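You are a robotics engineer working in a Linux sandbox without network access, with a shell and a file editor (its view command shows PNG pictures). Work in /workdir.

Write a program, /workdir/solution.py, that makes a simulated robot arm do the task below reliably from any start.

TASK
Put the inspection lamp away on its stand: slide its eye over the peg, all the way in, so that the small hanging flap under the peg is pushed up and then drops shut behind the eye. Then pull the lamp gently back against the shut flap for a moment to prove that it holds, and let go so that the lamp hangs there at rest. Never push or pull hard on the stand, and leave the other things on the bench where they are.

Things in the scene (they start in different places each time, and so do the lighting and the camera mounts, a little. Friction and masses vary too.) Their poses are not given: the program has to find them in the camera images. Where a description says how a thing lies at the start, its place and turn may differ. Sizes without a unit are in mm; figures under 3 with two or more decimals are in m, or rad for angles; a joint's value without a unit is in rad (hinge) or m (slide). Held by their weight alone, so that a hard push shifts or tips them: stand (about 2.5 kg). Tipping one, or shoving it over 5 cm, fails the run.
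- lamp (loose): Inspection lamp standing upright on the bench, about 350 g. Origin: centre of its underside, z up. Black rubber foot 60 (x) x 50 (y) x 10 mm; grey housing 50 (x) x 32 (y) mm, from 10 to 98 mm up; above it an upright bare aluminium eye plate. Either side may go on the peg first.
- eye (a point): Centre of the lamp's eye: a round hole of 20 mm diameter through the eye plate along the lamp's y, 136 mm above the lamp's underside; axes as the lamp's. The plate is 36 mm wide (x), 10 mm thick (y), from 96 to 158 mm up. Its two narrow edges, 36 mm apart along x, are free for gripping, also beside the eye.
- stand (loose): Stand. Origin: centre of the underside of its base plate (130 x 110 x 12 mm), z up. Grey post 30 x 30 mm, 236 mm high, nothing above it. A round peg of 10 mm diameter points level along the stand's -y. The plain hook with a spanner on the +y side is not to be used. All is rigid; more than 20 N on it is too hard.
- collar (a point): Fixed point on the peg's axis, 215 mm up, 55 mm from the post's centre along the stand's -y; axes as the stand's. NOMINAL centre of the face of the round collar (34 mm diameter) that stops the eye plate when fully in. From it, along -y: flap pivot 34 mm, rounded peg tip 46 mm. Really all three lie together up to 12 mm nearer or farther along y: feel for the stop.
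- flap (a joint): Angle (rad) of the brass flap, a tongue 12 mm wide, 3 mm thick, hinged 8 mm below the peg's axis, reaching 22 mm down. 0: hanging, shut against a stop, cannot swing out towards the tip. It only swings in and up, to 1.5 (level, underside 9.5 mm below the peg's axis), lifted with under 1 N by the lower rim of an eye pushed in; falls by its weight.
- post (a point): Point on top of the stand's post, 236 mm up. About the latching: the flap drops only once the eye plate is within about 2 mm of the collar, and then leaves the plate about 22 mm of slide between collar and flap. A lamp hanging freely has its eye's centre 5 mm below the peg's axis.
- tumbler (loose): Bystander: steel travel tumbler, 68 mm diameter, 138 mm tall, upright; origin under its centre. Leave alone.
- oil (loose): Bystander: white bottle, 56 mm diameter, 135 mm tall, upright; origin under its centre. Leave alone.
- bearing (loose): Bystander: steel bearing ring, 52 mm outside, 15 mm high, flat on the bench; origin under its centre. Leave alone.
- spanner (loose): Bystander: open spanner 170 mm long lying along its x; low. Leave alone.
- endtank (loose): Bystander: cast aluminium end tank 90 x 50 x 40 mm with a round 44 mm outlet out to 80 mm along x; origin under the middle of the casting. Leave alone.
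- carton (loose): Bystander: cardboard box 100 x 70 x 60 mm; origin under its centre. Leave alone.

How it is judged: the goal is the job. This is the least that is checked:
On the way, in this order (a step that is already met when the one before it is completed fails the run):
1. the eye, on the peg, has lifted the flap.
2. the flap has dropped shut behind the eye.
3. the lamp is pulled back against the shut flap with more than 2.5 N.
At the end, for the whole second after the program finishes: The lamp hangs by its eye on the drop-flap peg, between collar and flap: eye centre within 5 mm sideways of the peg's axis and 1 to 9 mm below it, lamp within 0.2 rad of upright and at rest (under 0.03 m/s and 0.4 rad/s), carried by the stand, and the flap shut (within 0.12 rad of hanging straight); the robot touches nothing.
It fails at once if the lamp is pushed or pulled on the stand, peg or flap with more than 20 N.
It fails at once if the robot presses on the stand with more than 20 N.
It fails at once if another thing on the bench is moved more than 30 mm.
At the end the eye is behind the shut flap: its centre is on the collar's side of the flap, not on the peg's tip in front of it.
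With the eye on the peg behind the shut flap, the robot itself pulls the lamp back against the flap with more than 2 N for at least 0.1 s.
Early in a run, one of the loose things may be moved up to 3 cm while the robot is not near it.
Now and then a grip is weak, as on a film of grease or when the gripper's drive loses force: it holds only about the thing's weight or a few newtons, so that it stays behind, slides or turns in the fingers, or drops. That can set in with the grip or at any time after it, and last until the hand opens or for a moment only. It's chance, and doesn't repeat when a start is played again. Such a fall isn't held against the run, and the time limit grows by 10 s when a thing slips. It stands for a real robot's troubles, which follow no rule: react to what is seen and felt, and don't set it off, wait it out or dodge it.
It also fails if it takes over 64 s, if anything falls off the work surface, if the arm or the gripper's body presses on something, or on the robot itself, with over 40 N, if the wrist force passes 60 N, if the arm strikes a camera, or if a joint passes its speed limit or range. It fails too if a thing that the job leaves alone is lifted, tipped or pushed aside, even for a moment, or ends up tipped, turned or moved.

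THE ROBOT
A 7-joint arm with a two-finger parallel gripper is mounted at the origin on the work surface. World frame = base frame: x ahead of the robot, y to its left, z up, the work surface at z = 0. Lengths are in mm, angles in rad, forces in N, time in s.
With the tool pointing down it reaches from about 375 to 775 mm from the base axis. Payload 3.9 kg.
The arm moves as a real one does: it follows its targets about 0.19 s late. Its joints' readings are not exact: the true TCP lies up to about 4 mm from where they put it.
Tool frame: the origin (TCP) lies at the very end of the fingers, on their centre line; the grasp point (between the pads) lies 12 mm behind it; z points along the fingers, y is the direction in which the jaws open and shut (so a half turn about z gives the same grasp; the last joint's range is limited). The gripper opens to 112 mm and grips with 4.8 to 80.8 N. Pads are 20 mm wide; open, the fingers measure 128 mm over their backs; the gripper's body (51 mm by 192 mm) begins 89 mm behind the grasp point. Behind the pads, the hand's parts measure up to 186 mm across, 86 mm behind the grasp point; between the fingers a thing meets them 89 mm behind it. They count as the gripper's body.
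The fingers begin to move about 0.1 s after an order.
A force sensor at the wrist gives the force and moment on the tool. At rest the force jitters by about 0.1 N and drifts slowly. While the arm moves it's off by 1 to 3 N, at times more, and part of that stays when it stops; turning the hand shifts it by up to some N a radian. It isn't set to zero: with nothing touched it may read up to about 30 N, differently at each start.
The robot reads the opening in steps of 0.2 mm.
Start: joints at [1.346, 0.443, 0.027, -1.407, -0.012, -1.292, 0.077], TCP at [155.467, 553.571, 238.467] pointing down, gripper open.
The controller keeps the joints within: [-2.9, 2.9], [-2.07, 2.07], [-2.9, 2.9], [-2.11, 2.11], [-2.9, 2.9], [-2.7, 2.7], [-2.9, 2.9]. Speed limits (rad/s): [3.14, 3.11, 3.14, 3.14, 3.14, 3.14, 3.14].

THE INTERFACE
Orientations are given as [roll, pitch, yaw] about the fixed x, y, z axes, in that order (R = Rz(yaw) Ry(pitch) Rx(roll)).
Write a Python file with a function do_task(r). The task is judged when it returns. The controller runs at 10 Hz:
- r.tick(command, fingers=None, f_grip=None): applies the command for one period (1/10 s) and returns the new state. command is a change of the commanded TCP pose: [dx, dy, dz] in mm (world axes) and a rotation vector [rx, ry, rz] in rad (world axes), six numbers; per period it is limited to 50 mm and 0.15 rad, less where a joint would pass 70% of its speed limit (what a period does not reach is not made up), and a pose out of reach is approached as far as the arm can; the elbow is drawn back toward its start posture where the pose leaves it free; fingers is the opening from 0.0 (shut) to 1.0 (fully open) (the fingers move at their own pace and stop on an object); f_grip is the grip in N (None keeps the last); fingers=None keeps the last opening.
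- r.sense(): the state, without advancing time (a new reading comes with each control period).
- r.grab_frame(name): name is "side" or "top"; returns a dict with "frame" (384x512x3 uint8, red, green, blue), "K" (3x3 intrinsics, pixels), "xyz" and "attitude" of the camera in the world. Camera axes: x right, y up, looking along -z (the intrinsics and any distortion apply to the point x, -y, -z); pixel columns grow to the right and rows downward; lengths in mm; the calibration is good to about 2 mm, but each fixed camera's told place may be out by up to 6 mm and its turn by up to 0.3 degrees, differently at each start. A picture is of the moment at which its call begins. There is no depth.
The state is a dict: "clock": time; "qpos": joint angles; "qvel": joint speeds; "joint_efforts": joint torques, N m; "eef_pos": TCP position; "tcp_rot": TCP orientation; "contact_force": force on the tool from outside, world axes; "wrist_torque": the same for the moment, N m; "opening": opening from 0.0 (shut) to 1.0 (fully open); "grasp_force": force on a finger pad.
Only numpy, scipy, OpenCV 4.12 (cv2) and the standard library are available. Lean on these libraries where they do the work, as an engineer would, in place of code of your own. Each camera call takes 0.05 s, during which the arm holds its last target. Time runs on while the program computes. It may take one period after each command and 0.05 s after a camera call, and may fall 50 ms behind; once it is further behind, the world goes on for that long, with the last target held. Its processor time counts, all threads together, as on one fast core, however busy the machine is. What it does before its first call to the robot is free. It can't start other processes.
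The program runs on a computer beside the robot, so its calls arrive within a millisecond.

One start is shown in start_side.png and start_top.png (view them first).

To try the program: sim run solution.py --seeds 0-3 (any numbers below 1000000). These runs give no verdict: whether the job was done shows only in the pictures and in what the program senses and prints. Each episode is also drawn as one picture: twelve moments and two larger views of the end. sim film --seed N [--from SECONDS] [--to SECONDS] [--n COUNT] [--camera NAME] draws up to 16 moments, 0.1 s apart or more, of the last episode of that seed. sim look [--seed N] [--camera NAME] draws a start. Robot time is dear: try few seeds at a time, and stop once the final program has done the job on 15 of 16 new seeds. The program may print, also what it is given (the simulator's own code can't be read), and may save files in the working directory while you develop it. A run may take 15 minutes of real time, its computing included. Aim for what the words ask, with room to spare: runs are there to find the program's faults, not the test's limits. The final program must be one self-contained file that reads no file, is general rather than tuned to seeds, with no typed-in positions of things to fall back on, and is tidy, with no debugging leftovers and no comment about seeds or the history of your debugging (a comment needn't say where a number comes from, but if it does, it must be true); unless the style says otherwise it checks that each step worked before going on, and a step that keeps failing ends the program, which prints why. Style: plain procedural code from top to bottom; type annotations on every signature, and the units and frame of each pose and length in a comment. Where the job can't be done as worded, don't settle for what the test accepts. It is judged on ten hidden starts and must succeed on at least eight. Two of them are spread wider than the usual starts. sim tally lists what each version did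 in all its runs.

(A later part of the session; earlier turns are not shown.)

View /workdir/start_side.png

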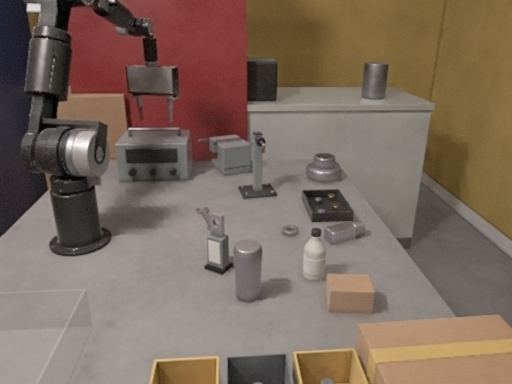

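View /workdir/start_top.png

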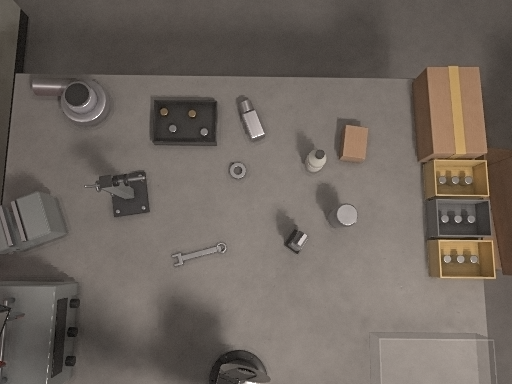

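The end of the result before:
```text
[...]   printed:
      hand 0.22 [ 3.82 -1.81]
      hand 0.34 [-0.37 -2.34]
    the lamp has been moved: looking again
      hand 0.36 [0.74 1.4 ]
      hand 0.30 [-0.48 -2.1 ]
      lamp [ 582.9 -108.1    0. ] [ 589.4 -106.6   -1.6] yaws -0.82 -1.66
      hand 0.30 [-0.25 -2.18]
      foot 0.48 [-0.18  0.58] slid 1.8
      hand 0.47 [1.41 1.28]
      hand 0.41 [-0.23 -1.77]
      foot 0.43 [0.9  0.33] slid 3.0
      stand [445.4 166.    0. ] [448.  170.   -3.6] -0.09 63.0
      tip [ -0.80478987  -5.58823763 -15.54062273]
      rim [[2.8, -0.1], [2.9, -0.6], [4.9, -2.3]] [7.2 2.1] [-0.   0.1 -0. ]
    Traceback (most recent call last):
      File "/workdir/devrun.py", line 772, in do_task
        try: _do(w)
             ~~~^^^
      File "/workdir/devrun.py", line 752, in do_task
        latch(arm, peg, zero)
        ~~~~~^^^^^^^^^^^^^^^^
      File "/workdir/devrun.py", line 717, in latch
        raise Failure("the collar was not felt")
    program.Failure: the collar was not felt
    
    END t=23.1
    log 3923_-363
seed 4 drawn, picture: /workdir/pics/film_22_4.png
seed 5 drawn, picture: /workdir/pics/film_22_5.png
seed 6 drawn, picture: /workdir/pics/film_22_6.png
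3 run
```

```bash
cd /workdir; python3 show.py 3923_-363 15.5 24;  python3 show.py 3651_-103 18.5 37; python3 sv.py 3923_-363; cp pics/z.png pics/z2.png; python3 sv.py 3562_-352
```

View /workdir/pics/z.png

View /workdir/pics/z2.png

```text
15.5 [ -7.8 -15.4  26.8] [ -6.0 -14.8  59.8] [-0.2  0.0  0.3] [-5.0  5.1 -2.2] 35.3 60 feel_tip/move
15.6 [ -7.8 -15.4   9.8] [ -5.7 -14.5  43.6] [-0.1  0.2  0.1] [-4.9  5.9 -2.4] 35.3 60 feel_tip/move
15.7 [ -7.8 -15.4  -4.5] [ -5.6 -14.5  26.8] [-0.1  0.2  0.2] [-4.8  6.3 -2.3] 35.3 60 feel_tip/move
15.8 [ -7.8 -15.4 -14.4] [ -5.7 -14.1  11.0] [ 0.0  0.1 -0.6] [-4.4  5.2 -3.1] 35.3 60 feel_tip/move
15.9 [ -7.8 -15.4 -18.1] [ -6.0 -13.8  -2.1] [-0.0 -0.0 -1.2] [-5.4  5.2 -3.7] 35.3 60 feel_tip/move
16.0 [ -7.7 -13.7 -18.3] [ -6.7 -13.7 -10.9] [-0.1  0.1 -0.2] [-5.1  5.5 -2.6] 35.3 60 feel_tip/move
16.1 [ -7.7  -9.9 -18.8] [ -7.1 -13.8 -15.0] [-0.1 -0.1  0.4] [-5.4  5.2 -2.1] 35.3 60 feel_tip/move
16.2 [ -7.7  -6.1 -19.3] [ -7.1 -12.0 -16.7] [-0.1  0.0  0.3] [-5.4  5.1 -2.1] 35.3 60 feel_tip/move
16.3 [ -7.8  -4.4 -19.6] [ -7.1  -9.4 -17.5] [-0.1  0.1 -0.3] [-5.0  5.3 -2.8] 35.3 60 feel_tip/move
16.4 [ -7.8  -4.4 -19.6] [ -7.3  -7.2 -18.1] [-0.0  0.1 -0.2] [-4.5  5.8 -2.7] 35.3 60 feel_tip/hold
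16.5 [ -7.8  -4.4 -19.6] [ -7.4  -5.9 -18.5] [-0.1  0.1  0.3] [-4.7  5.6 -2.2] 35.3 60 feel_tip/tare
16.6 [ -7.8  -4.4 -19.6] [ -7.5  -5.4 -18.7] [ 0.0  0.1 -0.3] [-4.7  5.5 -2.7] 35.3 60 feel_tip/tare
16.7 [ -7.8  -4.4 -19.6] [ -7.6  -5.2 -18.8] [-0.0  0.1 -0.1] [-4.8  5.5 -2.6] 35.3 60 feel_tip/tare
16.8 [ -7.8  -3.5 -19.6] [ -7.6  -4.9 -18.8] [-0.0 -0.1  0.1] [-4.9  5.6 -2.4] 35.3 60 feel_tip/touch
16.9 [ -7.8  -2.6 -19.6] [ -7.7  -4.6 -18.9] [-0.0  0.0  0.1] [-4.7  5.4 -2.3] 35.3 60 feel_tip/touch
17.0 [ -7.8  -1.7 -19.6] [ -7.9  -3.7 -19.1] [ 0.0  0.0 -0.2] [-5.0  5.0 -2.7] 35.3 60 feel_tip/touch
17.1 [ -7.8  -0.8 -19.6] [ -8.1  -2.4 -19.2] [ 0.0  0.1  0.1] [-4.7  5.7 -2.3] 35.3 60 feel_tip/touch
17.2 [ -7.8   0.1 -19.6] [ -8.3  -1.5 -19.4] [-0.0  0.0  0.0] [-5.2  5.6 -2.4] 35.3 60 feel_tip/touch
17.3 [ -7.8   1.0 -19.6] [ -8.5  -0.6 -19.5] [-0.0  0.1 -0.3] [-5.4  5.9 -2.8] 35.3 60 feel_tip/touch
17.4 [ -7.8   1.9 -19.6] [ -8.6  -0.0 -19.6] [ 1.0 -3.2  0.9] [-3.9  2.4 -1.6] 35.3 60 feel_tip/touch
17.5 [ -7.8   0.0 -19.6] [ -8.7   0.4 -19.7] [ 2.1 -5.4  1.5] [-2.7 -0.2 -1.0] 35.3 60 feel_tip/touch
17.6 [ -7.6  -1.3 -19.1] [ -8.7   0.5 -19.7] [ 2.1 -5.5  1.5] [-2.8 -0.1 -0.9] 35.3 60 thread/move
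17.7 [ -7.3  -3.7 -18.1] [ -8.6   0.4 -19.7] [ 2.1 -5.5  1.5] [-2.5 -0.3 -0.9] 35.3 60 thread/move
17.8 [ -7.2  -5.0 -17.6] [ -8.6   0.5 -19.7] [ 2.4 -5.6  1.1] [-2.3 -0.5 -1.4] 35.3 60 thread/move
17.9 [ -7.2  -4.9 -16.1] [ -8.5   0.5 -19.6] [ 0.5 -5.7 -0.1] [-4.3 -0.8 -2.5] 35.3 60 thread/move
18.0 [ -7.2  -4.6 -12.5] [ -8.5   0.6 -19.2] [ 0.8 -4.3 -3.2] [-4.2  1.3 -5.7] 35.3 60 thread/move
18.1 [-7.2 -4.4 -8.2] [ -9.0   0.3 -18.0] [-0.2 -4.0 -3.2] [-4.8  1.6 -5.6] 35.3 60 thread/move
18.2 [-7.2 -4.1 -4.6] [ -8.4  -0.3 -14.8] [-0.1  0.0 -0.7] [-5.1  5.4 -3.2] 35.3 60 thread/move
18.3 [-7.2 -4.0 -3.1] [-7.5 -1.1 -9.8] [ 0.1 -0.0 -0.1] [-5.3  5.6 -2.6] 35.3 60 thread/move
18.4 [-7.2 -4.0 -3.1] [-7.2 -1.9 -5.8] [ 0.0 -0.1  0.2] [-4.9  6.1 -2.2] 35.3 60 thread/settle
18.5 [-7.2 -4.0 -3.1] [-7.1 -2.5 -3.8] [-0.0  0.0  0.4] [-4.8  6.1 -2.1] 35.3 60 thread/settle
18.6 [-7.2 -4.0 -3.1] [-7.2 -2.8 -3.1] [-0.1  0.0  0.1] [-4.9  5.7 -2.4] 35.3 60 thread/settle
18.7 [-7.2 -4.0 -3.1] [-7.2 -3.0 -2.8] [-0.0  0.0  0.0] [-5.0  5.6 -2.4] 35.3 60 thread/settle
18.8 [-7.2 -4.0 -3.1] [-7.2 -3.2 -2.7] [ 0.0 -0.0 -0.1] [-5.1  5.8 -2.5] 35.3 60 thread/tare
18.9 [-7.2 -4.0 -3.1] [-7.2 -3.3 -2.6] [ 0.0  0.0  0.0] [-5.2  5.6 -2.4] 35.3 60 thread/tare
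19.0 [-7.2 -4.0 -3.1] [-7.2 -3.3 -2.6] [-0.0 -0.0  0.0] [-5.1  5.6 -2.4] 35.3 60 thread/tare
19.1 [-7.2 -2.8 -3.1] [-7.2 -3.4 -2.6] [-0.0  0.0  0.1] [-5.1  5.4 -2.4] 35.3 60 thread/touch
19.2 [-7.2 -1.6 -3.1] [-7.1 -3.4 -2.5] [-0.0  0.0 -0.3] [-5.1  5.7 -2.7] 35.3 60 thread/touch
19.3 [-7.2 -0.4 -3.1] [-7.0 -3.3 -2.4] [-0.0  0.1 -0.0] [-4.8  5.7 -2.5] 35.3 60 thread/touch
19.4 [-7.2  0.8 -3.1] [-6.7 -3.7 -2.2] [ 0.0 -0.1  0.2] [-4.7  5.3 -2.2] 35.3 60 thread/touch
19.5 [-7.2  2.0 -3.1] [-6.6 -2.7 -2.0] [-0.1  0.0  0.2] [-5.1  5.6 -2.3] 35.3 60 thread/touch
19.6 [-7.2  3.2 -3.1] [-6.7 -1.2 -1.9] [-0.0  0.0  0.3] [-4.7  5.7 -2.1] 35.3 60 thread/touch
19.7 [-7.2  4.4 -3.1] [-6.7  0.3 -1.7] [-0.1  0.1  0.3] [-4.9  5.8 -2.2] 35.3 60 thread/touch
19.8 [-7.2  5.6 -3.1] [-6.8  2.1 -1.6] [-0.1  0.1  0.1] [-4.7  5.5 -2.3] 35.3 60 thread/touch
19.9 [-7.2  6.8 -3.1] [-6.8  4.2 -1.5] [-0.0  0.1 -0.0] [-5.1  6.1 -2.5] 35.3 60 thread/touch
20.0 [-6.5  6.8 -3.1] [-6.8  5.8 -1.3] [-0.1  0.1  0.3] [-5.2  6.1 -2.2] 35.3 60 thread/touch
20.1 [-5.8  6.8 -3.1] [-6.5  6.8 -1.0] [-0.1  0.1  0.0] [-5.1  6.0 -2.4] 35.3 60 thread/touch
20.2 [-5.1  6.8 -3.1] [-5.9  7.1 -0.8] [-0.0  0.1  0.5] [-5.0  5.8 -2.0] 35.3 60 thread/touch
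20.3 [-4.4  6.8 -3.1] [-5.4  7.3 -1.4] [-0.1  0.0  0.0] [-5.3  5.8 -2.4] 35.3 60 thread/touch
20.4 [-3.7  6.8 -3.1] [-4.9  7.5 -1.9] [-0.1 -0.0  0.4] [-5.2  5.8 -2.0] 35.3 60 thread/touch
20.5 [-3.0  6.8 -3.1] [-4.4  7.6 -2.3] [-0.6 -0.8  0.6] [-5.7  4.6 -1.9] 35.3 60 thread/touch
20.6 [-4.4  6.8 -3.1] [-4.0  7.7 -2.5] [-1.0 -1.5  0.7] [-6.0  3.8 -1.8] 35.3 60 thread/touch
20.7 [-5.1  6.8 -3.1] [-4.0  7.7 -2.5] [-0.7 -1.5  0.6] [-5.7  3.9 -1.8] 35.3 60 thread/touch
20.8 [-5.8  6.8 -3.1] [-4.0  7.7 -2.5] [-0.7 -1.5  0.7] [-5.7  4.0 -1.7] 35.3 60 thread/touch
20.9 [-6.5  6.8 -3.1] [-4.0  7.7 -2.5] [-0.7 -1.5  0.5] [-5.9  4.0 -1.9] 35.3 60 thread/touch
21.0 [-7.2  6.8 -3.1] [-4.3  7.7 -2.7] [ 0.5 -0.6  0.4] [-4.6  4.8 -2.1] 35.3 60 thread/touch
21.1 [-4.3  6.8 -3.1] [-5.9  7.2 -3.8] [-0.2 -0.1 -0.2] [-5.0  5.3 -2.7] 35.3 60 thread/touch
21.2 [-4.3  6.9 -3.1] [-6.0  7.1 -3.9] [-0.1 -0.0 -0.3] [-4.8  5.6 -2.7] 35.3 60 thread/move
21.3 [-4.3  6.9 -3.1] [-6.1  7.1 -3.9] [-0.0 -0.0  0.0] [-5.0  5.6 -2.4] 35.3 60 thread/move
21.4 [-4.3  7.0 -3.1] [-6.0  7.1 -3.9] [ 0.0  0.0  0.0] [-4.8  5.6 -2.4] 35.3 60 thread/move
21.5 [-4.3  7.0 -3.8] [-6.0  7.1 -3.9] [ 0.0  0.0  0.3] [-4.8  5.6 -2.1] 35.3 60 thread/touch
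21.6 [-4.3  7.0 -4.5] [-5.7  7.2 -3.9] [ 0.1  0.1  0.1] [-4.8  5.5 -2.3] 35.3 60 thread/touch
21.7 [-4.3  7.0 -5.2] [-5.1  7.4 -3.9] [-0.0  0.1  0.4] [-5.0  5.7 -2.1] 35.3 60 thread/touch
21.8 [-4.3  7.0 -5.9] [-4.5  7.6 -3.9] [-0.0  0.2  0.0] [-4.7  6.2 -2.4] 35.3 60 thread/touch
21.9 [-4.3  7.0 -6.6] [-3.8  7.2 -3.8] [-0.0  0.0  0.1] [-5.2  6.0 -2.4] 35.3 60 thread/touch
22.0 [-4.3  7.0 -7.3] [-3.2  7.3 -3.8] [-0.1  0.0  0.1] [-5.1  5.7 -2.4] 35.3 60 thread/touch
22.1 [-4.3  7.0 -8.0] [-2.7  7.6 -3.8] [-0.4 -0.3 -0.0] [-5.7  5.3 -2.5] 35.3 60 thread/touch
22.2 [-4.3  7.0 -8.7] [-2.1  7.6 -3.8] [-0.7 -0.6  0.2] [-5.7  5.0 -2.3] 35.3 60 thread/touch
22.3 [-4.3  7.0 -9.4] [-2.3  7.5 -4.4] [-0.7  0.2  1.5] [-6.4  5.8 -1.0] 35.3 60 thread/touch
22.4 [-4.3  7.0 -4.4] [-3.1  7.3 -5.9] [-1.5  0.3  3.1] [-6.5  5.7  0.7] 35.3 60 thread/touch
22.5 [-3.2  7.1 -4.2] [-3.2  7.3 -6.1] [-1.8  0.2  4.8] [-6.8  5.4  2.3] 35.3 60 latch/move
22.6 [-1.1  7.2 -3.7] [-4.3  7.3 -6.1] [-0.4 -0.0 -1.0] [-5.8  5.7 -3.5] 35.3 60 latch/move
22.7 [-0.0  7.3 -3.5] [-3.6  7.6 -4.8] [-0.1 -0.0 -0.3] [-5.3  6.2 -2.8] 35.3 60 latch/move
22.8 [ 0.0  8.7 -3.5] [-2.2  8.0 -3.9] [-1.5 -2.2 -0.5] [-6.5  3.9 -2.9] 35.3 60 latch/glide
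22.9 [-0.1 10.1 -3.5] [-2.1  8.0 -3.9] [-3.4 -3.1 -0.8] [-8.6  2.9 -3.3] 35.3 60 latch/glide
23.0 [-0.5 11.5 -3.5] [-1.8  8.1 -3.7] [-3.3 -4.4 -1.6] [-8.5  1.3 -4.0] 35.3 60 latch/glide
23.1 [-0.8 12.9 -3.6] [-1.5  8.2 -3.6] [-3.1 -5.0 -2.0] [-8.1  1.0 -4.5] 35.3 60 latch/glide
18.6 [ -1.1 -23.1 -12.1] [ -0.1 -21.9  15.0] [-0.0  0.0 -1.2] [ 4.0 -7.6 -5.9] 35.5 60 feel_tip/move
18.7 [ -1.1 -23.1 -16.0] [ -0.2 -22.2   1.0] [ 0.0 -0.0 -1.0] [ 2.6 -7.6 -5.8] 35.5 60 feel_tip/move
18.8 [ -1.1 -21.4 -16.3] [ -0.2 -22.6  -8.3] [-0.0 -0.2 -0.9] [ 3.2 -7.7 -5.7] 35.5 60 feel_tip/move
18.9 [ -1.1 -17.6 -16.8] [  0.0 -22.5 -12.7] [ 0.2 -0.4 -0.0] [ 2.8 -8.1 -4.8] 35.5 60 feel_tip/move
19.0 [ -1.1 -13.8 -17.3] [ -0.8 -20.5 -14.9] [ 0.1 -0.0  0.1] [ 3.0 -7.5 -4.7] 35.5 60 feel_tip/move
19.1 [ -1.1 -12.1 -17.5] [ -2.7 -18.5 -17.2] [-0.3 -0.3 -0.6] [ 2.2 -8.2 -5.4] 35.5 60 feel_tip/move
19.2 [ -1.1 -12.1 -17.5] [ -2.5 -15.2 -17.7] [-0.1  0.2 -0.1] [ 2.3 -6.9 -4.9] 35.5 60 feel_tip/hold
19.3 [ -1.1 -12.1 -17.5] [ -1.9 -13.1 -17.4] [-0.0  0.1  0.0] [ 2.9 -7.3 -4.8] 35.5 60 feel_tip/tare
19.4 [ -1.1 -12.1 -17.5] [ -1.4 -12.4 -17.2] [ 0.1  0.0  0.1] [ 3.0 -7.6 -4.7] 35.5 60 feel_tip/tare
19.5 [ -1.1 -12.1 -17.5] [ -1.2 -12.1 -17.0] [ 0.1 -0.1  0.2] [ 3.2 -7.7 -4.6] 35.5 60 feel_tip/tare
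19.6 [ -1.1 -11.2 -17.5] [ -1.0 -11.9 -17.0] [ 0.1 -0.2  0.0] [ 3.0 -7.8 -4.8] 35.5 60 feel_tip/touch
19.7 [ -1.1 -10.3 -17.5] [ -0.8 -11.4 -16.9] [ 0.1 -0.2  0.1] [ 3.1 -7.5 -4.7] 35.5 60 feel_tip/touch
19.8 [ -1.1  -9.4 -17.5] [ -0.7 -10.5 -16.9] [ 0.0 -0.1  0.1] [ 3.4 -7.5 -4.7] 35.5 60 feel_tip/touch
19.9 [ -1.1  -8.5 -17.5] [ -0.6  -9.4 -16.9] [-0.0 -0.1 -0.1] [ 3.0 -7.7 -4.9] 35.5 60 feel_tip/touch
20.0 [ -1.1  -7.6 -17.5] [ -0.4  -8.4 -16.9] [-0.0 -0.1  0.0] [ 2.8 -7.9 -4.7] 35.5 60 feel_tip/touch
20.1 [ -1.1  -6.7 -17.5] [ -0.3  -7.3 -16.9] [-0.0 -0.1  0.0] [ 2.7 -8.1 -4.8] 35.5 60 feel_tip/touch
20.2 [ -1.1  -5.8 -17.5] [ -0.3  -6.5 -16.9] [-0.0 -0.1 -0.0] [ 2.8 -7.7 -4.8] 35.5 60 feel_tip/touch
20.3 [ -1.1  -4.9 -17.5] [ -0.7  -5.9 -16.9] [-0.1 -0.1 -0.1] [ 2.6 -7.9 -4.9] 35.5 60 feel_tip/touch
20.4 [ -1.1  -4.0 -17.5] [ -0.7  -5.1 -16.9] [-0.0 -0.1 -0.0] [ 2.9 -7.8 -4.8] 35.5 60 feel_tip/touch
20.5 [ -1.1  -3.1 -17.5] [ -0.8  -4.3 -16.9] [ 0.1 -0.1  0.1] [ 2.9 -7.4 -4.7] 35.5 60 feel_tip/touch
20.6 [ -1.1  -2.2 -17.5] [ -0.9  -3.4 -16.9] [ 0.0 -0.1  0.1] [ 3.0 -7.6 -4.7] 35.5 60 feel_tip/touch
20.7 [ -1.1  -1.3 -17.5] [ -0.9  -2.5 -16.9] [-0.0 -0.2 -0.0] [ 2.8 -7.9 -4.8] 35.5 60 feel_tip/touch
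20.8 [ -1.1  -0.4 -17.5] [ -0.9  -1.7 -16.9] [-0.1 -0.1 -0.2] [ 2.8 -8.0 -5.0] 35.5 60 feel_tip/touch
20.9 [ -1.1   0.5 -17.5] [ -1.0  -0.8 -16.9] [-0.0 -0.2  0.2] [ 2.9 -8.4 -4.6] 35.5 60 feel_tip/touch
21.0 [ -1.1   1.4 -17.5] [ -1.0   0.0 -16.9] [-0.0 -0.9  0.4] [ 3.0 -8.7 -4.4] 35.5 60 feel_tip/touch
21.1 [ -1.1   0.0 -17.5] [ -1.0   0.1 -16.9] [-0.5 -2.0  1.1] [ 2.2 -9.9 -3.7] 35.5 60 feel_tip/touch
21.2 [ -1.2  -1.3 -17.7] [ -1.1   0.1 -16.9] [ 0.2 -1.7  1.1] [ 3.2 -9.7 -3.7] 35.5 60 thread/move
21.3 [ -1.3  -3.7 -18.0] [ -1.1  -0.1 -16.9] [ 0.2 -0.3  0.5] [ 3.2 -8.0 -4.3] 35.5 60 thread/move
21.4 [ -1.4  -5.0 -18.2] [ -0.9  -0.8 -16.9] [-0.0 -0.0  0.6] [ 3.3 -7.5 -4.2] 35.5 60 thread/move
21.5 [ -1.4  -4.9 -16.7] [ -0.4  -2.2 -17.2] [ 0.2 -0.0  0.3] [ 3.2 -7.5 -4.5] 35.5 60 thread/move
21.6 [ -1.4  -4.6 -13.1] [ -0.7  -3.8 -17.9] [-0.1 -0.4 -0.1] [ 2.6 -8.0 -4.9] 35.5 60 thread/move
21.7 [-1.4 -4.4 -8.8] [ -0.8  -3.9 -17.5] [ 0.2  0.1  0.2] [ 3.0 -7.6 -4.6] 35.5 60 thread/move
21.8 [-1.4 -4.1 -5.2] [ -2.6  -5.1 -15.2] [-0.4 -0.3 -0.0] [ 2.6 -7.7 -4.8] 35.5 60 thread/move
21.9 [-1.4 -4.0 -3.7] [ -2.5  -4.9 -10.4] [ 0.0  0.1  0.3] [ 3.0 -7.1 -4.5] 35.5 60 thread/move
22.0 [-1.4 -4.0 -3.7] [-1.7 -4.0 -6.2] [ 0.1  0.0  0.1] [ 3.1 -7.9 -4.7] 35.5 60 thread/settle
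22.1 [-1.4 -4.0 -3.7] [-1.5 -3.8 -4.3] [ 0.0 -0.1 -0.1] [ 3.0 -7.6 -4.9] 35.5 60 thread/settle
22.2 [-1.4 -4.0 -3.7] [-1.5 -3.7 -3.6] [ 0.0 -0.0 -0.0] [ 3.0 -7.5 -4.8] 35.5 60 thread/settle
22.3 [-1.4 -4.0 -3.7] [-1.4 -3.7 -3.3] [ 0.0  0.0 -0.0] [ 2.9 -7.3 -4.8] 35.5 60 thread/tare
22.4 [-1.4 -4.0 -3.7] [-1.3 -3.7 -3.0] [ 0.0  0.0 -0.0] [ 2.9 -7.4 -4.8] 35.5 60 thread/tare
22.5 [-1.4 -4.0 -3.7] [-1.3 -3.6 -2.9] [-0.0 -0.0  0.1] [ 2.8 -7.6 -4.7] 35.5 60 thread/tare
22.6 [-1.4 -2.8 -3.7] [-1.3 -3.6 -2.7] [-0.1 -0.1  0.0] [ 2.7 -7.9 -4.7] 35.5 60 thread/touch
22.7 [-1.4 -1.6 -3.7] [-1.2 -3.1 -2.2] [-0.0 -0.0  0.0] [ 2.7 -7.5 -4.8] 35.5 60 thread/touch
22.8 [-1.4 -0.4 -3.7] [-1.1 -2.0 -1.6] [-0.1 -0.1  0.2] [ 2.7 -7.5 -4.6] 35.5 60 thread/touch
22.9 [-1.4  0.8 -3.7] [-1.0 -0.7 -0.8] [ 0.0 -0.1 -0.3] [ 2.6 -7.6 -5.1] 35.5 60 thread/touch
23.0 [-1.4  2.0 -3.7] [-0.9  0.5 -0.2] [-0.0 -0.1 -0.0] [ 2.6 -7.6 -4.8] 35.5 60 thread/touch
23.1 [-1.4  3.2 -3.7] [-1.0  1.7 -0.9] [-0.0 -0.1 -0.4] [ 3.1 -7.7 -5.1] 35.5 60 thread/touch
23.2 [-1.4  4.4 -3.7] [-1.2  2.7 -1.9] [-0.0 -0.1 -0.2] [ 2.6 -7.8 -5.0] 35.5 60 thread/touch
23.3 [-1.4  5.6 -3.7] [-1.2  3.8 -2.5] [-0.1 -0.0  0.1] [ 2.3 -7.7 -4.7] 35.5 60 thread/touch
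23.4 [-1.4  6.8 -3.7] [-1.3  5.0 -2.8] [-0.1 -0.1  0.3] [ 2.7 -7.9 -4.5] 35.5 60 thread/touch
23.5 [-0.7  6.8 -3.7] [-1.3  6.1 -3.0] [-0.1 -0.0  0.2] [ 2.6 -7.5 -4.6] 35.5 60 thread/touch
23.6 [ 0.0  6.8 -3.7] [-1.0  6.9 -3.0] [-0.1 -0.0 -0.1] [ 2.3 -7.9 -4.9] 35.5 60 thread/touch
23.7 [ 0.7  6.8 -3.7] [-0.4  7.0 -3.0] [-0.1 -0.2 -0.3] [ 2.4 -8.1 -5.1] 35.5 60 thread/touch
23.8 [ 1.4  6.8 -3.7] [ 0.1  7.2 -3.0] [ 0.0 -0.2 -0.3] [ 2.6 -8.0 -5.1] 35.5 60 thread/touch
23.9 [ 2.1  6.8 -3.7] [ 0.7  7.4 -3.0] [ 0.0 -0.2 -0.3] [ 2.7 -7.8 -5.1] 35.5 60 thread/touch
24.0 [ 2.8  6.8 -3.7] [ 1.3  7.6 -3.0] [-0.0 -0.1 -0.2] [ 2.6 -8.0 -5.0] 35.5 60 thread/touch
24.1 [ 3.5  6.8 -3.7] [ 1.8  7.8 -3.0] [-0.0 -0.2 -0.2] [ 2.5 -8.3 -5.0] 35.5 60 thread/touch
24.2 [ 4.2  6.8 -3.7] [ 2.4  8.0 -3.0] [-0.1 -0.1  0.2] [ 2.7 -8.2 -4.6] 35.5 60 thread/touch
24.3 [ 4.9  6.8 -3.7] [ 2.9  8.2 -3.0] [-0.1 -0.2  0.1] [ 2.7 -7.9 -4.7] 35.5 60 thread/touch
24.4 [ 5.6  6.8 -3.7] [ 3.4  8.5 -3.1] [-0.1 -0.1 -0.1] [ 2.6 -8.1 -4.9] 35.5 60 thread/touch
24.5 [ 6.3  6.8 -3.7] [ 3.9  8.7 -3.0] [-0.5 -0.2 -0.0] [ 2.0 -7.9 -4.8] 35.5 60 thread/touch
24.6 [ 3.9  6.8 -3.7] [ 4.0  8.6 -3.1] [-3.3  0.9  1.7] [-0.8 -6.9 -3.1] 35.5 60 thread/touch
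24.7 [ 3.2  6.8 -3.7] [ 4.0  8.6 -3.1] [-3.4  1.3  1.4] [-0.9 -6.3 -3.4] 35.5 60 thread/touch
24.8 [ 2.5  6.8 -3.7] [ 4.0  8.4 -3.2] [-4.2  2.9  1.6] [-1.8 -4.6 -3.2] 35.5 60 thread/touch
24.9 [ 1.8  6.8 -3.7] [ 4.1  8.2 -3.1] [-4.7  3.3  2.0] [-2.0 -4.4 -2.7] 35.5 60 thread/touch
25.0 [ 1.1  6.8 -3.7] [ 4.1  8.0 -3.2] [-4.0  3.9  4.3] [-1.4 -3.7 -0.5] 35.5 60 thread/touch
25.1 [ 0.4  6.8 -3.7] [ 4.1  7.3 -3.4] [-3.5  3.9  7.0] [-0.4 -3.8  2.2] 35.5 60 thread/touch
25.2 [-0.3  6.8 -3.7] [ 4.0  6.6 -3.6] [-3.3  3.7 10.2] [ 0.2 -4.3  5.4] 35.5 60 thread/touch
25.3 [-1.0  6.8 -3.7] [ 3.9  5.9 -3.9] [-2.6  3.3 12.2] [ 0.6 -4.9  7.4] 35.5 60 thread/touch
25.4 [-1.7  6.8 -3.7] [ 3.6  6.0 -4.0] [-1.5  3.8  8.5] [ 1.5 -3.9  3.7] 35.5 60 thread/touch
25.5 [-2.4  6.8 -3.7] [ 2.7  5.9 -4.4] [-1.2  3.6  6.4] [ 1.9 -4.1  1.6] 35.5 60 thread/touch
25.6 [-3.1  6.8 -3.7] [ 0.9  4.9 -4.8] [ 1.2  0.3  1.8] [ 4.1 -7.1 -3.0] 35.5 60 thread/touch
25.7 [ 0.9  6.8 -3.7] [-1.0  4.8 -4.6] [-0.2 -0.1  0.1] [ 2.8 -7.6 -4.7] 35.5 60 thread/touch
25.8 [ 1.3  6.9 -3.7] [-1.2  5.2 -4.4] [ 0.1 -0.1  0.3] [ 3.1 -7.9 -4.5] 35.5 60 thread/move
25.9 [ 2.0  6.9 -3.7] [-1.2  5.1 -4.4] [-0.2 -0.1 -0.1] [ 2.4 -7.9 -4.9] 35.5 60 thread/move
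26.0 [ 2.4  7.0 -3.7] [ 0.0  6.2 -3.3] [ 0.1 -0.0  0.1] [ 3.1 -7.8 -4.7] 35.5 60 thread/move
26.1 [ 2.4  7.0 -4.4] [ 1.3  7.5 -2.1] [ 0.0  0.0  0.3] [ 2.4 -7.5 -4.5] 35.5 60 thread/touch
26.2 [ 2.4  7.0 -5.1] [ 1.6  8.2 -1.6] [-0.0 -0.1  0.2] [ 2.9 -7.7 -4.6] 35.5 60 thread/touch
26.3 [ 2.4  7.0 -5.8] [ 1.7  8.3 -1.7] [ 0.2  0.0  0.2] [ 2.9 -7.7 -4.6] 35.5 60 thread/touch
26.4 [ 2.4  7.0 -6.5] [ 1.5  8.1 -2.8] [ 0.1 -0.0  0.0] [ 3.1 -7.6 -4.8] 35.5 60 thread/touch
26.5 [ 2.4  7.0 -7.2] [ 2.2  8.1 -4.0] [ 0.0  0.0 -0.2] [ 2.8 -7.5 -5.0] 35.5 60 thread/touch
26.6 [ 2.4  7.0 -7.9] [ 2.4  8.1 -4.6] [-2.5 -0.1  9.2] [ 0.4 -7.9  4.4] 35.5 60 thread/touch
26.7 [ 2.4  7.0 -4.6] [ 2.4  8.1 -4.6] [-3.5 -0.2 11.6] [-0.8 -8.1  6.8] 35.5 60 thread/touch
26.8 [ 1.8  7.3 -4.3] [ 2.4  8.1 -4.6] [-3.4 -0.0 11.6] [-0.7 -8.0  6.8] 35.5 60 latch/move
26.9 [ 0.6  7.8 -3.8] [ 2.4  8.2 -4.7] [-3.5  0.1 11.6] [-0.7 -7.8  6.8] 35.5 60 latch/move
27.0 [-0.0  8.1 -3.5] [ 2.4  8.1 -4.7] [-3.5  0.3 11.5] [-0.6 -7.7  6.7] 35.5 60 latch/move
27.1 [-0.3  9.5 -2.2] [ 2.4  8.1 -4.7] [-3.4  0.4 11.4] [-0.5 -7.6  6.6] 35.5 60 latch/glide
27.2 [-0.7 10.9 -1.0] [ 2.3  8.1 -4.5] [-0.9 -0.9  4.3] [ 1.9 -8.7 -0.5] 35.5 60 latch/glide
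27.3 [-0.7 12.3 -1.0] [ 1.5  8.9 -3.9] [-0.2 -0.1 -0.1] [ 2.4 -7.4 -4.9] 35.5 60 latch/glide
27.4 [-0.7 13.7 -1.0] [ 0.7 10.5 -2.7] [ 0.1 -0.6 -0.6] [ 2.9 -7.9 -5.4] 35.5 60 latch/glide
27.5 [-0.7 15.1 -1.0] [ 0.1 11.9 -1.8] [ 0.5 -1.3 -1.4] [ 3.6 -8.9 -6.2] 35.5 60 latch/glide
27.6 [-0.7 16.5 -1.1] [-0.2 13.2 -1.0] [ 1.1 -1.5 -3.9] [ 3.8 -9.1 -8.7] 35.5 60 latch/glide
27.7 [-0.7 17.9 -1.5] [-0.3 14.4 -0.2] [ 2.0 -3.0 -6.9] [  4.9 -10.6 -11.7] 35.5 60 latch/glide
27.8 [-0.5 19.3 -2.3] [-0.3 15.6  0.5] [ 0.9 -3.0 -6.4] [  3.4 -10.5 -11.2] 35.5 60 latch/glide
27.9 [-0.5 20.7 -3.0] [-0.1 16.7  0.3] [-0.3 -4.2 -5.1] [  2.4 -11.8  -9.9] 35.5 60 latch/glide
28.0 [-0.5 22.1 -3.5] [-0.2 18.5 -0.7] [ 0.8 -1.8 -1.8] [ 3.8 -9.0 -6.6] 35.5 60 latch/glide
28.1 [-0.4 23.5 -3.6] [-0.5 21.3 -1.2] [ 0.5 -0.6 -0.5] [ 2.9 -8.2 -5.2] 35.5 60 latch/glide
28.2 [-0.4 24.9 -3.6] [-0.8 23.1 -1.9] [ 0.2 -0.4 -0.5] [ 2.8 -7.8 -5.3] 35.5 60 latch/glide
28.3 [-0.4 26.3 -3.6] [-0.7 24.4 -2.4] [ 0.2 -0.3 -0.8] [ 2.9 -7.9 -5.6] 35.5 60 latch/glide
28.4 [-0.4 27.7 -3.7] [-0.5 25.7 -2.7] [ 0.1 -0.4 -0.5] [ 3.1 -8.2 -5.2] 35.5 60 latch/glide
28.5 [-0.4 29.1 -3.7] [-0.2 27.2 -2.9] [-0.0 -0.4 -0.3] [ 2.6 -8.0 -5.1] 35.5 60 latch/glide
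28.6 [-0.4 30.5 -3.7] [-0.0 28.8 -3.0] [-0.3 -0.4  0.0] [ 2.4 -7.9 -4.8] 35.5 60 latch/glide
28.7 [-0.4 31.9 -3.7] [ 0.2 30.4 -3.0] [-0.3 -0.3 -0.2] [ 1.9 -8.2 -4.9] 35.5 60 latch/glide
28.8 [-0.4 33.3 -3.7] [ 0.1 31.7 -3.0] [-0.2 -0.3 -0.1] [ 2.2 -8.1 -4.9] 35.5 60 latch/glide
28.9 [-0.4 34.7 -3.7] [-0.0 32.8 -3.0] [-0.1 -0.3 -0.5] [ 2.7 -8.2 -5.3] 35.5 60 latch/glide
29.0 [-0.4 36.1 -3.7] [-0.1 34.1 -3.0] [-0.2 -0.2 -0.6] [ 2.6 -8.1 -5.4] 35.5 60 latch/glide
29.1 [-0.4 37.5 -3.7] [-0.2 35.5 -3.0] [-0.1 -0.2 -0.9] [ 2.6 -8.1 -5.7] 35.5 60 latch/glide
29.2 [-0.4 38.9 -3.7] [-0.3 36.8 -3.0] [-0.1 -0.2 -0.3] [ 2.3 -8.3 -5.1] 35.5 60 latch/glide
29.3 [-0.4 40.3 -3.7] [-0.3 38.2 -3.0] [-0.2 -0.2 -0.3] [ 2.7 -7.7 -5.1] 35.5 60 latch/glide
29.4 [-0.4 41.5 -3.7] [-0.3 39.5 -3.1] [-0.2 -0.3 -0.4] [ 2.5 -8.3 -5.2] 35.5 60 latch/glide
29.5 [-0.4 42.4 -3.7] [-0.3 40.8 -3.1] [-0.1 -0.2 -0.1] [ 2.4 -7.8 -4.9] 35.5 60 latch/glide
29.6 [-0.4 43.0 -3.7] [-0.3 41.9 -3.1] [-0.2 -0.3 -0.0] [ 2.7 -8.0 -4.8] 35.5 60 latch/glide
29.7 [-0.4 43.5 -3.7] [-0.3 42.8 -3.1] [-0.2 -0.2 -0.2] [ 2.6 -7.9 -5.0] 35.5 60 latch/glide
29.8 [-0.4 43.9 -3.7] [-0.3 43.4 -3.0] [-0.2 -0.2 -0.1] [ 2.3 -7.9 -4.9] 35.5 60 latch/glide
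29.9 [-0.4 44.3 -3.7] [-0.3 43.9 -3.0] [-0.1 -0.1  0.1] [ 2.3 -7.9 -4.7] 35.5 60 latch/glide
30.0 [-0.4 44.7 -3.7] [-0.3 44.3 -3.0] [-0.1 -0.2  0.2] [ 2.8 -8.0 -4.5] 35.5 60 latch/glide
30.1 [-0.4 45.1 -3.7] [-0.3 44.7 -3.0] [-0.1 -0.1  0.4] [ 2.7 -7.7 -4.4] 35.5 60 latch/glide
30.2 [-0.4 45.5 -3.7] [-0.3 45.1 -3.0] [-0.0 -0.1  0.2] [ 2.8 -7.9 -4.6] 35.5 60 latch/glide
30.3 [-0.4 45.9 -3.7] [-0.3 45.5 -3.0] [-0.0 -0.6  0.2] [ 2.8 -8.1 -4.6] 35.5 60 latch/glide
30.4 [-0.4 46.2 -3.7] [-0.4 45.5 -3.1] [-0.1 -1.4  0.6] [ 2.5 -9.1 -4.2] 35.5 60 latch/glide
30.5 [-0.4 46.5 -3.7] [-0.3 45.5 -3.0] [-0.2 -2.7  1.3] [  2.6 -10.6  -3.5] 35.5 60 latch/glide
30.6 [-0.4 46.4 -3.6] [-0.4 45.5 -3.0] [-0.4 -4.0  2.0] [  2.4 -11.6  -2.8] 35.5 60 latch/glide
30.7 [-0.4 46.1 -3.4] [-0.4 45.6 -3.0] [-0.5 -5.0  2.1] [  2.2 -12.9  -2.7] 35.5 60 latch/glide
30.8 [-0.4 45.7 -3.3] [-0.3 45.5 -3.0] [-0.5 -5.1  1.9] [  2.2 -12.9  -2.9] 35.5 60 latch/glide
30.9 [ 0.0 44.3 -3.3] [-0.3 45.5 -3.0] [-0.5 -5.1  2.0] [  2.2 -12.9  -2.8] 35.5 60 latch/glide
31.0 [-0.0 42.9 -3.2] [-0.4 45.6 -3.0] [-0.6 -5.1  1.9] [  2.2 -13.0  -2.8] 35.5 60 latch/glide
31.1 [-0.0 41.5 -3.0] [-0.3 45.5 -3.1] [-0.4 -5.2  1.7] [  2.3 -13.1  -3.1] 35.5 60 latch/glide
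31.2 [-0.0 40.1 -2.9] [-0.3 45.5 -3.1] [-0.1 -5.5  1.9] [  2.7 -13.5  -2.9] 35.5 60 latch/glide
31.3 [ 0.0 38.7 -2.7] [-0.4 45.5 -3.1] [ 2.0 -4.1  2.9] [  4.9 -12.1  -1.9] 35.5 60 latch/glide
31.4 [ 0.2 37.3 -2.5] [-1.5 44.6 -4.2] [ 0.3 -0.1 -0.1] [ 3.6 -8.1 -4.9] 35.5 60 latch/glide
31.5 [ 0.2 35.9 -2.5] [-1.9 43.4 -4.4] [ 0.3  0.2 -0.2] [ 3.4 -7.3 -5.0] 35.5 60 latch/glide
31.6 [ 0.2 34.5 -2.5] [-2.1 40.6 -3.7] [-0.3 -0.3 -0.5] [ 2.1 -8.3 -5.3] 35.5 60 latch/glide
31.7 [ 0.2 33.1 -2.5] [-0.9 37.8 -2.7] [ 0.1 -0.1 -0.5] [ 3.1 -7.9 -5.3] 35.5 60 latch/glide
31.8 [ 0.2 31.7 -2.5] [-0.2 35.5 -2.1] [ 0.0 -0.1 -0.2] [ 2.6 -8.1 -5.0] 35.5 60 latch/glide
31.9 [ 0.2 30.3 -2.5] [ 0.1 33.7 -1.9] [-0.0 -0.0 -0.1] [ 2.7 -7.7 -4.9] 35.5 60 latch/glide
32.0 [ 0.2 28.9 -2.5] [ 0.2 32.0 -1.8] [ 0.0 -0.1 -0.1] [ 3.0 -7.7 -4.9] 35.5 60 latch/glide
32.1 [ 0.2 27.6 -2.5] [ 0.3 30.5 -1.8] [-0.0 -0.1 -0.1] [ 2.6 -8.0 -4.9] 35.5 60 latch/glide
32.2 [ 0.2 26.6 -2.5] [ 0.3 29.2 -1.8] [-0.1 -0.1 -0.1] [ 2.5 -7.8 -4.9] 35.5 60 latch/glide
32.3 [ 0.2 25.9 -2.5] [ 0.3 27.9 -1.8] [ 0.0 -0.1 -0.1] [ 3.2 -7.6 -4.9] 35.5 60 latch/glide
32.4 [ 0.2 25.4 -2.5] [ 0.3 27.0 -1.8] [-0.0 -0.1 -0.3] [ 2.9 -7.9 -5.1] 35.5 60 latch/glide
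32.5 [ 0.2 25.0 -2.5] [ 0.3 26.3 -1.8] [-0.1 -0.1  0.2] [ 2.8 -7.8 -4.6] 35.5 60 latch/glide
32.6 [ 0.2 24.6 -2.5] [ 0.2 25.8 -1.8] [-0.1 -0.1  0.2] [ 2.8 -7.7 -4.5] 35.5 60 latch/glide
32.7 [ 0.2 24.2 -2.5] [ 0.3 25.3 -1.8] [-0.0 -0.1  0.2] [ 2.7 -7.7 -4.6] 35.5 60 latch/glide
32.8 [ 0.2 23.8 -2.5] [ 0.3 24.9 -1.8] [-0.1 -0.1 -0.2] [ 2.9 -7.8 -5.0] 35.5 60 latch/glide
32.9 [ 0.2 23.4 -2.5] [ 0.3 24.5 -1.8] [-0.0 -0.1 -0.1] [ 2.8 -7.8 -4.9] 35.5 60 latch/glide
33.0 [ 0.2 23.0 -2.5] [ 0.3 24.1 -1.8] [ 0.0 -0.1  0.1] [ 2.9 -7.7 -4.7] 35.5 60 latch/glide
33.1 [ 0.2 22.6 -2.5] [ 0.3 23.7 -1.8] [ 0.0 -0.0 -0.1] [ 3.1 -7.8 -4.9] 35.5 60 latch/glide
33.2 [ 0.2 22.2 -2.5] [ 0.3 23.4 -1.8] [ 0.1  0.6 -0.2] [ 3.0 -7.1 -5.0] 35.5 60 latch/glide
33.3 [ 0.2 21.8 -2.5] [ 0.3 23.4 -1.8] [ 0.3  1.7 -0.6] [ 3.4 -6.0 -5.4] 35.5 60 latch/glide
33.4 [ 0.2 21.4 -2.5] [ 0.3 23.4 -1.8] [ 0.4  3.0 -0.9] [ 3.4 -4.9 -5.7] 35.5 60 latch/glide
33.5 [ 0.2 21.1 -2.5] [ 0.3 23.3 -1.8] [ 0.7  4.6 -1.5] [ 3.4 -3.4 -6.3] 35.5 60 latch/glide
33.6 [ 0.2 21.1 -2.6] [ 0.3 23.2 -1.8] [ 0.8  5.8 -2.0] [ 3.7 -2.2 -6.8] 35.5 60 latch/glide
33.7 [ 0.2 21.4 -2.8] [ 0.3 23.1 -1.8] [ 0.7  5.9 -1.7] [ 3.5 -2.1 -6.5] 35.5 60 latch/glide
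33.8 [ 0.2 21.6 -2.9] [ 0.3 23.2 -1.8] [ 0.5  5.8 -1.2] [ 3.3 -2.1 -6.0] 35.5 60 latch/glide
33.9 [ 0.2 22.2 -2.9] [ 0.3 23.2 -1.8] [ 0.3  5.8 -1.3] [ 3.3 -2.2 -6.1] 35.5 60 release/move
34.0 [ 0.2 23.7 -3.0] [ 0.3 23.2 -1.8] [ 0.4  5.8 -1.1] [ 3.2 -2.1 -5.9] 35.5 60 release/move
34.1 [ 0.2 25.8 -3.1] [ 0.3 23.1 -1.8] [ 0.4  5.7 -1.1] [ 3.2 -2.2 -5.9] 35.5 60 release/move
34.2 [ 0.1 28.2 -3.2] [ 0.3 23.2 -1.8] [ 0.3  5.7 -1.1] [ 3.4 -2.2 -5.9] 35.5 60 release/move
34.3 [ 0.1 30.6 -3.3] [ 0.6 23.4 -1.5] [-1.7  2.9 -1.1] [ 1.4 -4.8 -5.9] 35.5 60 release/move
34.4 [ 0.1 32.7 -3.4] [ 1.6 24.2 -0.3] [-1.2 -2.6 -2.5] [  1.5 -10.5  -7.3] 35.5 60 release/move
34.5 [ 0.0 34.2 -3.5] [ 2.3 26.9 -0.6] [-0.0 -0.2  0.1] [ 2.9 -7.6 -4.6] 35.5 60 release/move
34.6 [ 0.0 34.7 -3.5] [ 2.5 30.0 -1.3] [ 0.2 -0.1 -0.2] [ 3.2 -7.5 -5.0] 35.5 60 release/move
34.7 [ 0.0 34.7 -3.5] [ 1.3 32.6 -2.2] [-0.1  0.0  0.0] [ 2.5 -7.4 -4.8] 35.5 60 release/hold
34.8 [ 0.0 34.7 -3.5] [ 0.5 34.1 -2.7] [-0.1  0.0 -0.0] [ 2.8 -7.6 -4.8] 35.5 60 release/hold
34.9 [ 0.0 34.7 -4.0] [ 0.3 34.6 -2.8] [-0.0 -0.1  0.3] [ 2.7 -7.6 -4.5] 35.5 60 release/touch
35.0 [ 0.0 34.7 -4.5] [ 0.2 34.8 -3.0] [-0.0 -0.1  0.1] [ 2.7 -7.7 -4.7] 35.5 60 release/touch
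35.1 [ 0.0 34.7 -5.0] [ 0.1 34.9 -3.3] [-0.1 -0.0 -0.1] [ 2.6 -7.6 -4.9] 35.5 60 release/touch
35.2 [ 0.0 34.7 -5.5] [ 0.0 34.9 -3.6] [-0.0 -0.0 -0.1] [ 2.8 -7.7 -4.9] 35.5 60 release/touch
35.3 [ 0.0 34.7 -6.0] [-0.1 34.9 -3.8] [ 0.0 -0.1 -0.1] [ 2.9 -7.8 -4.9] 35.5 60 release/touch
35.4 [ 0.0 34.7 -6.5] [ 0.0 35.0 -4.1] [-0.1 -0.2  0.3] [ 2.4 -7.6 -4.5] 35.5 60 release/touch
35.5 [ 0.0 34.7 -7.0] [ 0.7 35.7 -4.4] [-0.0 -0.0  0.2] [ 3.2 -7.7 -4.6] 35.5 60 release/touch
35.6 [ 0.0 34.7 -7.5] [ 0.9 36.0 -4.6] [-0.6 -0.6  4.1] [ 2.0 -8.4 -0.7] 35.5 60 release/touch
35.7 [ 0.0 34.7 -4.6] [ 0.9 36.0 -4.8] [-1.1 -0.8 10.8] [ 1.7 -8.7  6.0] 35.5 60 release/touch
35.8 [ 0.0 34.7 -4.6] [ 0.9 36.0 -4.8] [-1.1 -0.9 10.9] [ 1.7 -8.8  6.1] 35.5 60 release/set_fingers
35.9 [ 0.0 34.7 -4.6] [ 1.0 35.9 -4.9] [-0.1 -0.0  2.7] [ 2.5 -7.8 -2.0] 37.6 0 release/hold
36.0 [ 0.0 34.7 -4.6] [ 0.9 36.0 -4.8] [-1.1  0.1  3.8] [ 1.8 -7.8 -1.0] 37.9 0 release/hold
36.1 [ 0.0 34.7 -4.6] [ 1.0 35.9 -4.8] [ 0.0 -0.0  3.0] [ 2.9 -7.5 -1.8] 37.9 0 release/hold
36.2 [ 0.0 34.7 -4.6] [ 0.7 35.7 -4.8] [ 0.0  0.1  3.3] [ 2.8 -7.5 -1.5] 37.9 0 release/hold
36.3 [ 0.0 34.7 -4.6] [ 0.5 35.5 -4.8] [ 0.0  0.2  3.3] [ 2.9 -7.5 -1.5] 37.9 0 release/hold
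36.4 [ 0.0 34.7 -4.6] [ 0.3 35.3 -4.8] [ 0.1  0.1  3.4] [ 2.9 -7.7 -1.4] 37.9 0 release/hold
36.5 [ 0.0 34.7 -4.6] [ 0.2 35.2 -4.8] [ 0.1  0.1  3.2] [ 3.1 -7.4 -1.5] 37.9 0 release/set_fingers
36.6 [ 0.0 34.7 -4.6] [ 0.2 35.2 -4.8] [ 0.1  0.1  3.3] [ 3.0 -7.6 -1.5] 45.7 0 release/hold
36.7 [ 0.0 34.7 -4.6] [ 0.2 35.1 -4.8] [ 0.0  0.1  3.2] [ 2.9 -7.6 -1.5] 57.5 0 release/hold
36.8 [ 0.0 34.7 -4.6] [ 0.1 35.1 -4.8] [ 0.0  0.1  3.2] [ 2.9 -7.6 -1.6] 61.6 0 release/hold
36.9 [ 0.0 34.7 -0.2] [ 0.0 35.0 -4.8] [ 0.1  0.1  3.2] [ 2.8 -7.5 -1.6] 62.0 0 release/move
37.0 [  0.0  34.7  11.6] [-1.2 33.7 -4.2] [ 0.1  0.2  2.6] [ 3.1 -7.3 -2.2] 62.0 0 release/move
```

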